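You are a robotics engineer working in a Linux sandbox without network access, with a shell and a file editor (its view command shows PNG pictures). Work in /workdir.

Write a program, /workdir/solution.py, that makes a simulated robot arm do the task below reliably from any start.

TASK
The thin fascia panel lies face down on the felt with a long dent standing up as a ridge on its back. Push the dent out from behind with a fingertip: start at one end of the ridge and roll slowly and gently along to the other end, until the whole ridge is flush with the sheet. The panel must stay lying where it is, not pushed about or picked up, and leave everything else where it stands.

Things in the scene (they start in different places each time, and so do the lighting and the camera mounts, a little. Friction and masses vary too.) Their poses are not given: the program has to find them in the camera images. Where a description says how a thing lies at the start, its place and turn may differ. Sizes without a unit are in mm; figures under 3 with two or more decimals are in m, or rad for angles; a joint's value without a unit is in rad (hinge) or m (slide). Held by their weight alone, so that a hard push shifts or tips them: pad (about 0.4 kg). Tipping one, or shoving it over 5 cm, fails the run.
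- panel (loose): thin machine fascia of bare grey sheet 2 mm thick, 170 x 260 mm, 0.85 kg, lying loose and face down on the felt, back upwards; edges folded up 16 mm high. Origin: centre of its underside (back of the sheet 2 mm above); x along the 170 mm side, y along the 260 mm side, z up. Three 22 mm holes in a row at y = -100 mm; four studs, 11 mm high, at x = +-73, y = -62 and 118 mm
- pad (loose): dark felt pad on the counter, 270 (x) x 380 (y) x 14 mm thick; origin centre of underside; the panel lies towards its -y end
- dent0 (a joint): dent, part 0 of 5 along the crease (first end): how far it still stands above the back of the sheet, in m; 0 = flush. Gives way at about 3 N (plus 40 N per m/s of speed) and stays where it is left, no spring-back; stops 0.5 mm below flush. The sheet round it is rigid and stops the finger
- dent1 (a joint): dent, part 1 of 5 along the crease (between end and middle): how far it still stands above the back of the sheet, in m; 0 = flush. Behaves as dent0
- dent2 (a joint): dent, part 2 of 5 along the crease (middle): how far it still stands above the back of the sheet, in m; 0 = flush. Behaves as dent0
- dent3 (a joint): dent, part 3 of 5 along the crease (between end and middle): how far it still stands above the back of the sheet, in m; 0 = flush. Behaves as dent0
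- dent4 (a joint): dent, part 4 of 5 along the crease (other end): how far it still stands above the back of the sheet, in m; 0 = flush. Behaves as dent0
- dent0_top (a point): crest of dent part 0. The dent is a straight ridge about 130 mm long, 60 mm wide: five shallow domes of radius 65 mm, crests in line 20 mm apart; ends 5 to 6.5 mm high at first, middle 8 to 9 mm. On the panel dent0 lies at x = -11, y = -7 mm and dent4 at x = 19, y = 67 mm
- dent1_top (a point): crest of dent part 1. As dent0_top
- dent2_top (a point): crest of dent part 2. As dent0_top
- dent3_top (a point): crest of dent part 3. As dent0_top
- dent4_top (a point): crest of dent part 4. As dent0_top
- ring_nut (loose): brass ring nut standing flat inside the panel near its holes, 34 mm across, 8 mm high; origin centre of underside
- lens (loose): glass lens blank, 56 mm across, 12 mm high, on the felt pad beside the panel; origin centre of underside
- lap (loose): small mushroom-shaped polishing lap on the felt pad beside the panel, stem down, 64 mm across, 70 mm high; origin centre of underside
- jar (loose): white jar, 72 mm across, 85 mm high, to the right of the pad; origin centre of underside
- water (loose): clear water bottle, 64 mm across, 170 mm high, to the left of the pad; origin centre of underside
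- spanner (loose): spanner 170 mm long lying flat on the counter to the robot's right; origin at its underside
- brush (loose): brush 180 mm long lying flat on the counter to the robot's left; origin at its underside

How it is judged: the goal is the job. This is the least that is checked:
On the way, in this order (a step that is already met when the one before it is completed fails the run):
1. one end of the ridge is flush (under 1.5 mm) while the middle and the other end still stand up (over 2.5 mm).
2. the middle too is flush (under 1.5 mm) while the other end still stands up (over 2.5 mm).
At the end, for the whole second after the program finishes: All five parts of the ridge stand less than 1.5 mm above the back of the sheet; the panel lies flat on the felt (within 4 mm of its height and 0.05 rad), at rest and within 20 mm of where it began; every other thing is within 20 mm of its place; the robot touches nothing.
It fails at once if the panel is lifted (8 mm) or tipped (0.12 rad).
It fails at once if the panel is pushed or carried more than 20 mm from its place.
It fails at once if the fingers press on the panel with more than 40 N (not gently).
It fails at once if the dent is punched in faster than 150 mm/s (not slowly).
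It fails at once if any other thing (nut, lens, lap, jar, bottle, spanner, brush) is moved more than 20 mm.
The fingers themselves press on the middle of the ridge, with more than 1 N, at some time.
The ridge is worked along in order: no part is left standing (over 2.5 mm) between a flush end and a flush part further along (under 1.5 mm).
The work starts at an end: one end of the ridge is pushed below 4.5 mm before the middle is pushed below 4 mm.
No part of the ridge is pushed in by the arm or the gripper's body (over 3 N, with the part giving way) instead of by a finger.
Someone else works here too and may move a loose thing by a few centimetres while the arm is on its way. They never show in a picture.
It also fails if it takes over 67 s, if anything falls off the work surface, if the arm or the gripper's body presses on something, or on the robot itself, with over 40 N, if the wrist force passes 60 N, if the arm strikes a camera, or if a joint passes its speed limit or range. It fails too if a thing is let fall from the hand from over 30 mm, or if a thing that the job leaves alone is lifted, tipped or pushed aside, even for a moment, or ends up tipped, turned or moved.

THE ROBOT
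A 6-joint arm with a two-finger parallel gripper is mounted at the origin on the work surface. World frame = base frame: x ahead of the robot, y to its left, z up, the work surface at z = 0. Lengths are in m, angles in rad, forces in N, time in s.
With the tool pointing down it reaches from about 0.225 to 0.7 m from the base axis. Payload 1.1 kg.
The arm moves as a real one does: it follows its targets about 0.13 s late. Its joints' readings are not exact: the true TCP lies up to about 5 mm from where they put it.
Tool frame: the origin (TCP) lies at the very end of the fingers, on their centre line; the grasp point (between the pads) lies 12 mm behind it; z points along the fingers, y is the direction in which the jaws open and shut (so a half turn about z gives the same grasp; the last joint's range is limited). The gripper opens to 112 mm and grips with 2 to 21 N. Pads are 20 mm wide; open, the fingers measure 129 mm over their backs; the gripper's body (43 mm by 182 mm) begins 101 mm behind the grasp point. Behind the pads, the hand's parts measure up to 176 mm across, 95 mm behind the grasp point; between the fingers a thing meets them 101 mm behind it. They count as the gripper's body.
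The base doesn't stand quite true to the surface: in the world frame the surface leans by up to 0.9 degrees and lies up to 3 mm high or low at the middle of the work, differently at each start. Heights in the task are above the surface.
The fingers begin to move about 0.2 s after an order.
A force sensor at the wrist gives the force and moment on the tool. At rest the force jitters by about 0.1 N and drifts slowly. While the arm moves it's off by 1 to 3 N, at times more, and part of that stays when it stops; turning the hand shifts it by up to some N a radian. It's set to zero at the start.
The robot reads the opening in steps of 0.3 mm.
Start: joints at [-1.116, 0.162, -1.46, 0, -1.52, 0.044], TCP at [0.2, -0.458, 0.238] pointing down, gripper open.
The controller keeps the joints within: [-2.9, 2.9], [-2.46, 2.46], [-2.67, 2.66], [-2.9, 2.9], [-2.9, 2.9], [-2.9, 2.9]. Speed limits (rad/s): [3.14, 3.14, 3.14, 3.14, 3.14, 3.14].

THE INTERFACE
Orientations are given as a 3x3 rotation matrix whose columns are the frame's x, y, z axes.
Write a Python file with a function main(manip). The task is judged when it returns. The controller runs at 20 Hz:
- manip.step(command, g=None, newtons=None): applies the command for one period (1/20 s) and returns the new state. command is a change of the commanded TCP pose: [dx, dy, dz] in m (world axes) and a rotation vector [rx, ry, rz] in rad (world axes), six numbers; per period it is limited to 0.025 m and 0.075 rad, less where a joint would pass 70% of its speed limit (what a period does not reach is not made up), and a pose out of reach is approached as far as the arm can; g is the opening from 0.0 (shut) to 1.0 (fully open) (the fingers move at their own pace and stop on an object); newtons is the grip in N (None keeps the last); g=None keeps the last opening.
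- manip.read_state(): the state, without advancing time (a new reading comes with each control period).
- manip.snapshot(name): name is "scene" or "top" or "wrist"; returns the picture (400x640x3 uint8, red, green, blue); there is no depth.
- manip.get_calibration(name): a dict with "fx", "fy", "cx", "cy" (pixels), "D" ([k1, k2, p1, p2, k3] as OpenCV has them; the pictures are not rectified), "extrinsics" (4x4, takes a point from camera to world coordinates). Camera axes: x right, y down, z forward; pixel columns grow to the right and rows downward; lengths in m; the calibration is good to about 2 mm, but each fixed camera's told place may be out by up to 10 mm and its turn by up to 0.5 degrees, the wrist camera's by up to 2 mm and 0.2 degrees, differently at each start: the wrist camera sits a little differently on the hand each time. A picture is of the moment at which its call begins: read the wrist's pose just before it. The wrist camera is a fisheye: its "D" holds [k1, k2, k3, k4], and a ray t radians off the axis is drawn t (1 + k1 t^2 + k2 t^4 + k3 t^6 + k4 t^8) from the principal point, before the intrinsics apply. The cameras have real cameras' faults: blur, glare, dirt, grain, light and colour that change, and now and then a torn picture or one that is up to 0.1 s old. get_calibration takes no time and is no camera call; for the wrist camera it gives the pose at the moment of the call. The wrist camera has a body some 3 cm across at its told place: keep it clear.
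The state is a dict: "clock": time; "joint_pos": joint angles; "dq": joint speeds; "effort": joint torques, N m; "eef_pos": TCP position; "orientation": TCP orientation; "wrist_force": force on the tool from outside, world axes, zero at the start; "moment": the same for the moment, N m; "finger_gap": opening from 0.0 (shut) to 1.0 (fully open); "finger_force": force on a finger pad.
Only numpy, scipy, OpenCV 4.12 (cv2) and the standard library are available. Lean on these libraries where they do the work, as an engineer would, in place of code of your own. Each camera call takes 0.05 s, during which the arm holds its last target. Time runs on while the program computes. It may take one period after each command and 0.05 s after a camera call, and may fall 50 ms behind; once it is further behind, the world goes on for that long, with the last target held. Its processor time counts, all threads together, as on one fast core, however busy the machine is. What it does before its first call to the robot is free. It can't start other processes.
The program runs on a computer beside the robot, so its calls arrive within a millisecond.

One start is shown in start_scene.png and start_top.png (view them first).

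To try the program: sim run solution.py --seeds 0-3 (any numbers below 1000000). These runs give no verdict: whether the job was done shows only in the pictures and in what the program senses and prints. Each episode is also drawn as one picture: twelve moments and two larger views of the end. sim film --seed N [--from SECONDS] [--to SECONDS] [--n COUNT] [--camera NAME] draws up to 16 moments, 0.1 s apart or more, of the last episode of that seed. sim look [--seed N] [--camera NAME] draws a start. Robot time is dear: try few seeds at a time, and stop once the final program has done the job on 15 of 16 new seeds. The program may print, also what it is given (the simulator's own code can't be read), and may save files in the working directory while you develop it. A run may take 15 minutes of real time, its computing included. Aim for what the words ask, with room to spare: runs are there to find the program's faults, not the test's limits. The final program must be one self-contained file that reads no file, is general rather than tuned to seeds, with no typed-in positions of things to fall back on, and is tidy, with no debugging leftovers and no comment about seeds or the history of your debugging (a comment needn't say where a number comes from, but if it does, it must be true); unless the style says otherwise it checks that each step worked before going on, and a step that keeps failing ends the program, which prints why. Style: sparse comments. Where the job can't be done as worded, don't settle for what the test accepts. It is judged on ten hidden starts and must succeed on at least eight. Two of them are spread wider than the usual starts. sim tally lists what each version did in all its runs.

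View /workdir/start_scene.png

View /workdir/start_top.png

```bash
cd /workdir; ls -la; sim --help; sim run --help; sim look --help; sim film --help; nproc; python3 -V
```

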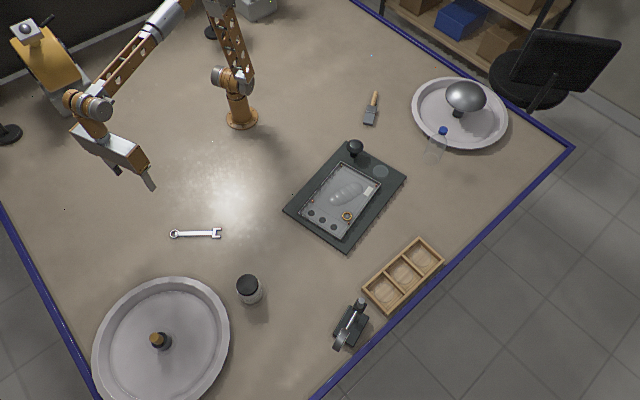

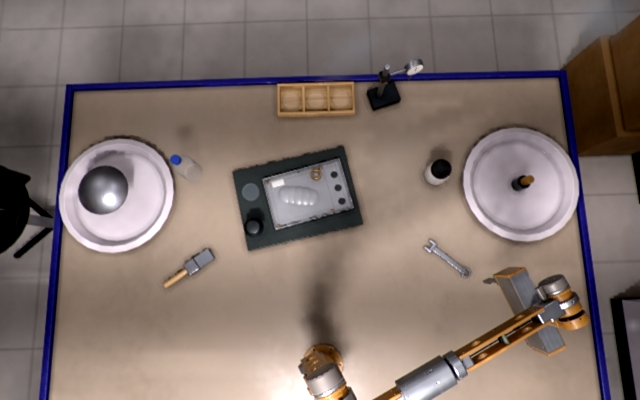

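```text
total 684
drwxr-xr-x  3 agent agent   4096 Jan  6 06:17 .
drwxr-xr-x 23 root  root    4096 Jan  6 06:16 ..
drwxr-xr-x  2 agent agent   4096 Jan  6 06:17 pics
-rw-r--r--  1 agent agent 398179 Jan  1  1970 start_scene.png
-rw-r--r--  1 agent agent 283937 Jan  1  1970 start_top.png
usage: sim [-h] {run,look,film,tally} ...

positional arguments:
  {run,look,film,tally}

options:
  -h, --help            show this help message and exit
usage: sim run [-h] [--seeds SEEDS] [--film] program

positional arguments:
  program

options:
  -h, --help     show this help message and exit
  --seeds SEEDS
  --film
usage: sim look [-h] [--seed SEED] [--camera CAMERA]

options:
  -h, --help       show this help message and exit
  --seed SEED
  --camera CAMERA
usage: sim film [-h] [--seed SEED] [--from START] [--to STOP] [--n N]
                [--camera CAMERA]

options:
  -h, --help       show this help message and exit
  --seed SEED
  --from START
  --to STOP
  --n N
  --camera CAMERA
4
Python 3.13.15
```

```bash
cd /workdir; for s in 1 2 3; do sim look --seed $s --camera top; done; sim look --seed 1 --camera wrist; ls pics; sim tally
```

```bash
cd /workdir; cat > p0.py <<'E'
import numpy as np, cv2, pickle
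def main(m):
    np.set_printoptions(precision=4,suppress=True)
    s=m.read_state(); print(s)
    for n in ("scene","top","wrist"):
        print(n,m.get_calibration(n))
E
sim run p0.py --seeds 0
```

```text
picture: /workdir/pics/look_1.png
picture: /workdir/pics/look_2.png
picture: /workdir/pics/look_3.png
picture: /workdir/pics/look_4.png
look_1.png
look_2.png
look_3.png
look_4.png
no runs yet
```

```text
seed 0: ran (1.3 s)
  peaks (forces smoothed over 0.04 s; joint_speed as a share of its limit): {'wrist_N': 0.03, 'joint_speed': 0.0}
  printed:
    {'clock': 0.0, 'joint_pos': array([-1.1137,  0.1615, -1.4665,  0.0029, -1.5233,  0.0439]), 'dq': array([-0.001 , -0.0005, -0.0003, -0.0012, -0.0008,  0.0002]), 'effort': array([ -0.0246, -11.8043,   7.7187,  -0.4578,   0.0061,   0.0069]), 'eef_pos': array([ 0.2002, -0.4546,  0.2355]), 'orientation': array([[ 0.4014, -0.9159, -0.0017],
           [-0.9158, -0.4014,  0.01  ],
           [-0.0099, -0.0024, -0.9999]]), 'wrist_force': array([0., 0., 0.]), 'moment': array([-0.    , -0.0006,  0.0004]), 'finger_force': 0.0, 'finger_gap': 0.9996057347670251}
    scene {'fx': 383.9555555555556, 'fy': 384.07222222222225, 'cx': 321.6166666666666, 'cy': 199.9611111111111, 'D': array([0., 0., 0., 0., 0.]), 'extrinsics': array([[ 0.6679,  0.646 , -0.3696,  0.9765],
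           [ 0.7442, -0.5743,  0.3411, -0.4665],
           [ 0.008 , -0.5029, -0.8643,  1.1842],
           [ 0.    ,  0.    ,  0.    ,  1.    ]])}
    top {'fx': 391.97, 'fy': 391.51, 'cx': 324.31, 'cy': 203.04, 'D': array([-0.0529,  0.0582,  0.0001,  0.0002, -0.0191]), 'extrinsics': array([[-0.0101, -0.9839,  0.1784,  0.2889],
           [-0.9999,  0.0113,  0.0052, -0.0428],
           [-0.0072, -0.1783, -0.9839,  1.2673],
           [ 0.    ,  0.    ,  0.    ,  1.    ]])}
    wrist {'fx': 213.91, 'fy': 214.27, 'cx': 319.01, 'cy': 204.18, 'D': array([-0.0185, -0.0069,  0.0015, -0.0001]), 'extrinsics': array([[-0.9156, -0.3864, -0.1112,  0.2525],
           [-0.402 ,  0.878 ,  0.2597, -0.5204],
           [-0.0027,  0.2825, -0.9593,  0.4069],
           [ 0.    ,  0.    ,  0.    ,  1.    ]])}
1 run
```

```bash
cd /workdir; python3 -c "
import cv2,numpy as np
I=[cv2.imread(f'pics/look_{i}.png') for i in (1,2,3,4)]
print([i.shape for i in I])
cv2.imwrite('m.png',np.vstack([np.hstack(I[:2]),np.hstack(I[2:])]))"
```

View /workdir/m.png

```text
[(400, 640, 3), (400, 640, 3), (400, 640, 3), (400, 640, 3)]
```

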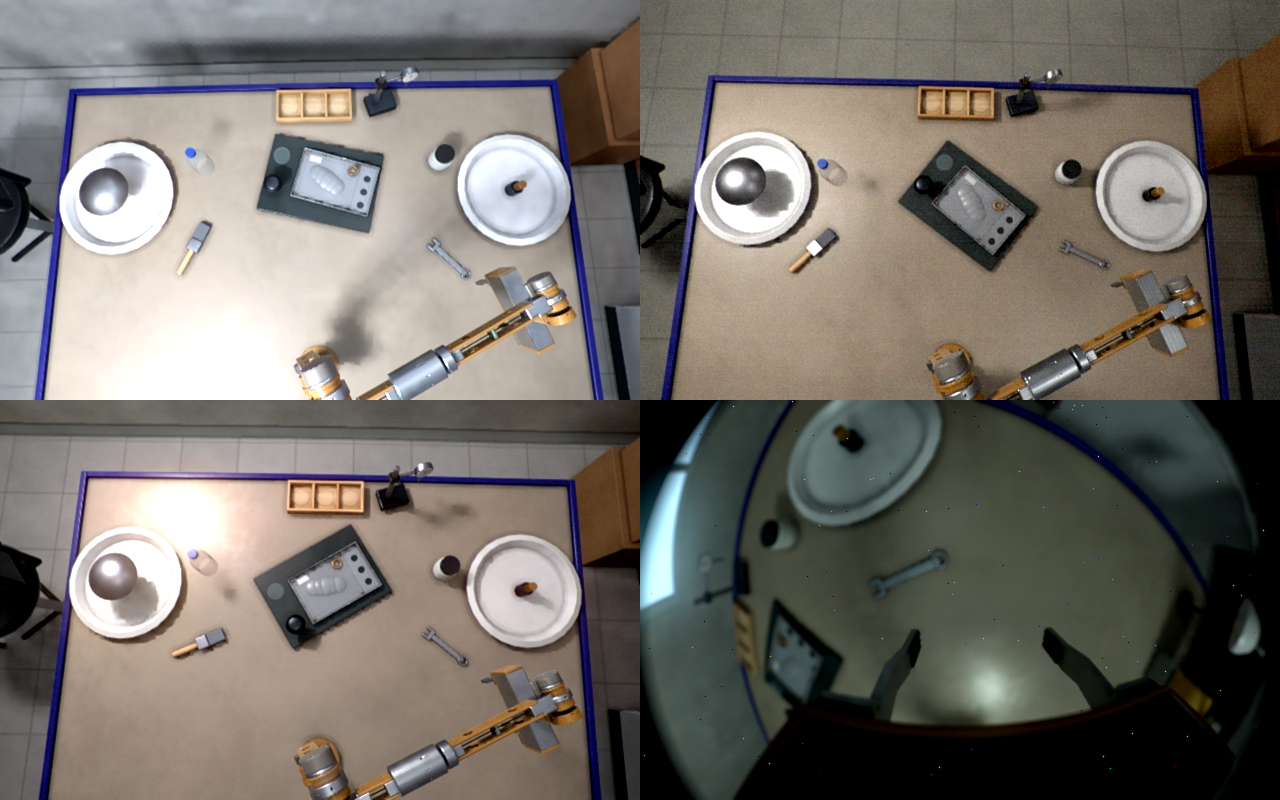

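```bash
cd /workdir; mkdir -p data; cat > common.py <<'E'
import numpy as np, cv2
from scipy.spatial.transform import Rotation as Rot
SHEET_Z=0.016
def rz(a):
    c,s=np.cos(a),np.sin(a); return np.array([[c,-s],[s,c]])
def project(P,cal,fish):
    T=np.asarray(cal["extrinsics"]); p=(P-T[:3,3])@T[:3,:3]
    x,y,z=p[...,0],p[...,1],p[...,2]; D=cal["D"]
    if fish:
        r=np.hypot(x,y)+1e-12; t=np.arctan2(r,z); t2=t*t
        s=t*(1+t2*(D[0]+t2*(D[1]+t2*(D[2]+t2*D[3]))))/r; u,v=x*s,y*s
    else:
        x,y=x/z,y/z; r2=x*x+y*y; s=1+r2*(D[0]+r2*(D[1]+r2*D[4]))
        u=x*s+2*D[2]*x*y+D[3]*(r2+2*x*x); v=y*s+D[2]*(r2+2*y*y)+2*D[3]*x*y
    return np.stack([cal["fx"]*u+cal["cx"],cal["fy"]*v+cal["cy"]],-1)
def plan(img,cal,fish,c,yaw,half,res,z=SHEET_Z):
    nx,ny=int(half[0]/res),int(half[1]/res)
    g=np.stack(np.meshgrid(np.arange(-nx,nx+1),np.arange(-ny,ny+1)),-1)*res
    P=np.dstack([g@rz(yaw).T+c,np.full(g.shape[:2],z)])
    uv=project(P,cal,fish).astype(np.float32)
    return cv2.remap(img,uv[...,0],uv[...,1],cv2.INTER_LINEAR,borderMode=cv2.BORDER_REPLICATE)
def template(yaw,res,n):
    g=np.stack(np.meshgrid(np.arange(-n,n+1),np.arange(-n,n+1)),-1)*res@rz(yaw)
    x,y=g[...,0],g[...,1]
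    d=np.maximum(abs(x)-.085,abs(y)-.13)
    t=np.clip(.5-d/res,0,1)
    for hx in (-.045,0,.045): t*=np.clip(.5+(np.hypot(x-hx,y+.1)-.011)/res,0,1)
    return t.astype(np.float32),(d<.02).astype(np.float32)
def coarse(img,cal):
    res=.005;c=np.array([.47,0]);n=37
    g=np.log(cv2.cvtColor(img,cv2.COLOR_RGB2GRAY).astype(np.float32)+10)
    v=plan(g,cal,False,c,0,(.42,.5),res)
    best=(-1,)
    for a in np.radians(np.arange(0,360,5)):
        t,mk=template(a,res,n)
        r=np.nan_to_num(cv2.matchTemplate(v,t,cv2.TM_CCOEFF_NORMED,mask=mk),posinf=0,neginf=0)
        _,s,_,l=cv2.minMaxLoc(r)
        if s>best[0]: best=(s,c+(np.array(l)+n-np.array(v.shape[::-1])//2)*res,(a+np.pi)%(2*np.pi)-np.pi)
    return best
def down(a):
    c,s=np.cos(a),np.sin(a); return np.array([[c,s,0],[s,-c,0],[0,0,-1.]])
class Arm:
    def __init__(s,m):
        s.m=m; s.s=m.read_state(); s.p=s.s["eef_pos"].copy(); s.R=s.s["orientation"].copy(); s.log=[]
    def to(s,p,R=None,g=None):
        R=s.R if R is None else R
        s.s=s.m.step(np.r_[p-s.p,Rot.from_matrix(R@s.R.T).as_rotvec()],g=g); s.p=np.array(p); s.R=R
        s.log.append(np.r_[s.s["clock"],s.p,s.s["eef_pos"],s.s["wrist_force"],s.s["moment"],s.s["finger_gap"]])
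    def move(s,p,R=None,v=.2,g=None):
        R=s.R if R is None else R; p0,R0=s.p,s.R; w=Rot.from_matrix(R@R0.T).as_rotvec()
        n=int(20*max(1.5*np.linalg.norm(p-p0)/v,1.5*np.linalg.norm(w)/.9,.3))
        for i in range(1,n+1):
            u=i/n;u=u*u*(3-2*u); s.to(p0+u*(p-p0),Rot.from_rotvec(u*w).as_matrix()@R0,g)
    def wait(s,t):
        for _ in range(int(t*20)): s.to(s.p)
E
cat > t.py <<'E'
from common import *
import time
cal={'fx': 391.97, 'fy': 391.51, 'cx': 324.31, 'cy': 203.04, 'D': np.array([-0.0529,  0.0582,  0.0001,  0.0002, -0.0191]), 'extrinsics': np.array([[-0.0101, -0.9839,  0.1784,  0.2889],[-0.9999,  0.0113,  0.0052, -0.0428],[-0.0072, -0.1783, -0.9839,  1.2673],[0,0,0,1]])}
o=[]
for f in ['start_top.png']+[f'pics/look_{i}.png' for i in (1,2,3)]:
    im=cv2.imread(f);t=time.process_time();b=coarse(im[...,::-1].copy(),cal);print(b,time.process_time()-t)
    o.append(plan(im,cal,False,b[1],b[2],(.15,.22),.001))
cv2.imwrite('m.png',np.hstack(o))
E
python3 t.py
```

View /workdir/m.png

```text
(0.8884367346763611, array([0.55, 0.02]), np.float64(0.2617993877991496)) 2.605946705
(0.8311715722084045, array([ 0.59, -0.07]), np.float64(-0.26179938779914913)) 3.4886341619999994
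(0.8531249761581421, array([ 0.495, -0.08 ]), np.float64(-0.698131700797731)) 2.4139773659999992
(0.8372941017150879, array([ 0.585, -0.07 ]), np.float64(0.5235987755982987)) 2.3934621810000003
```

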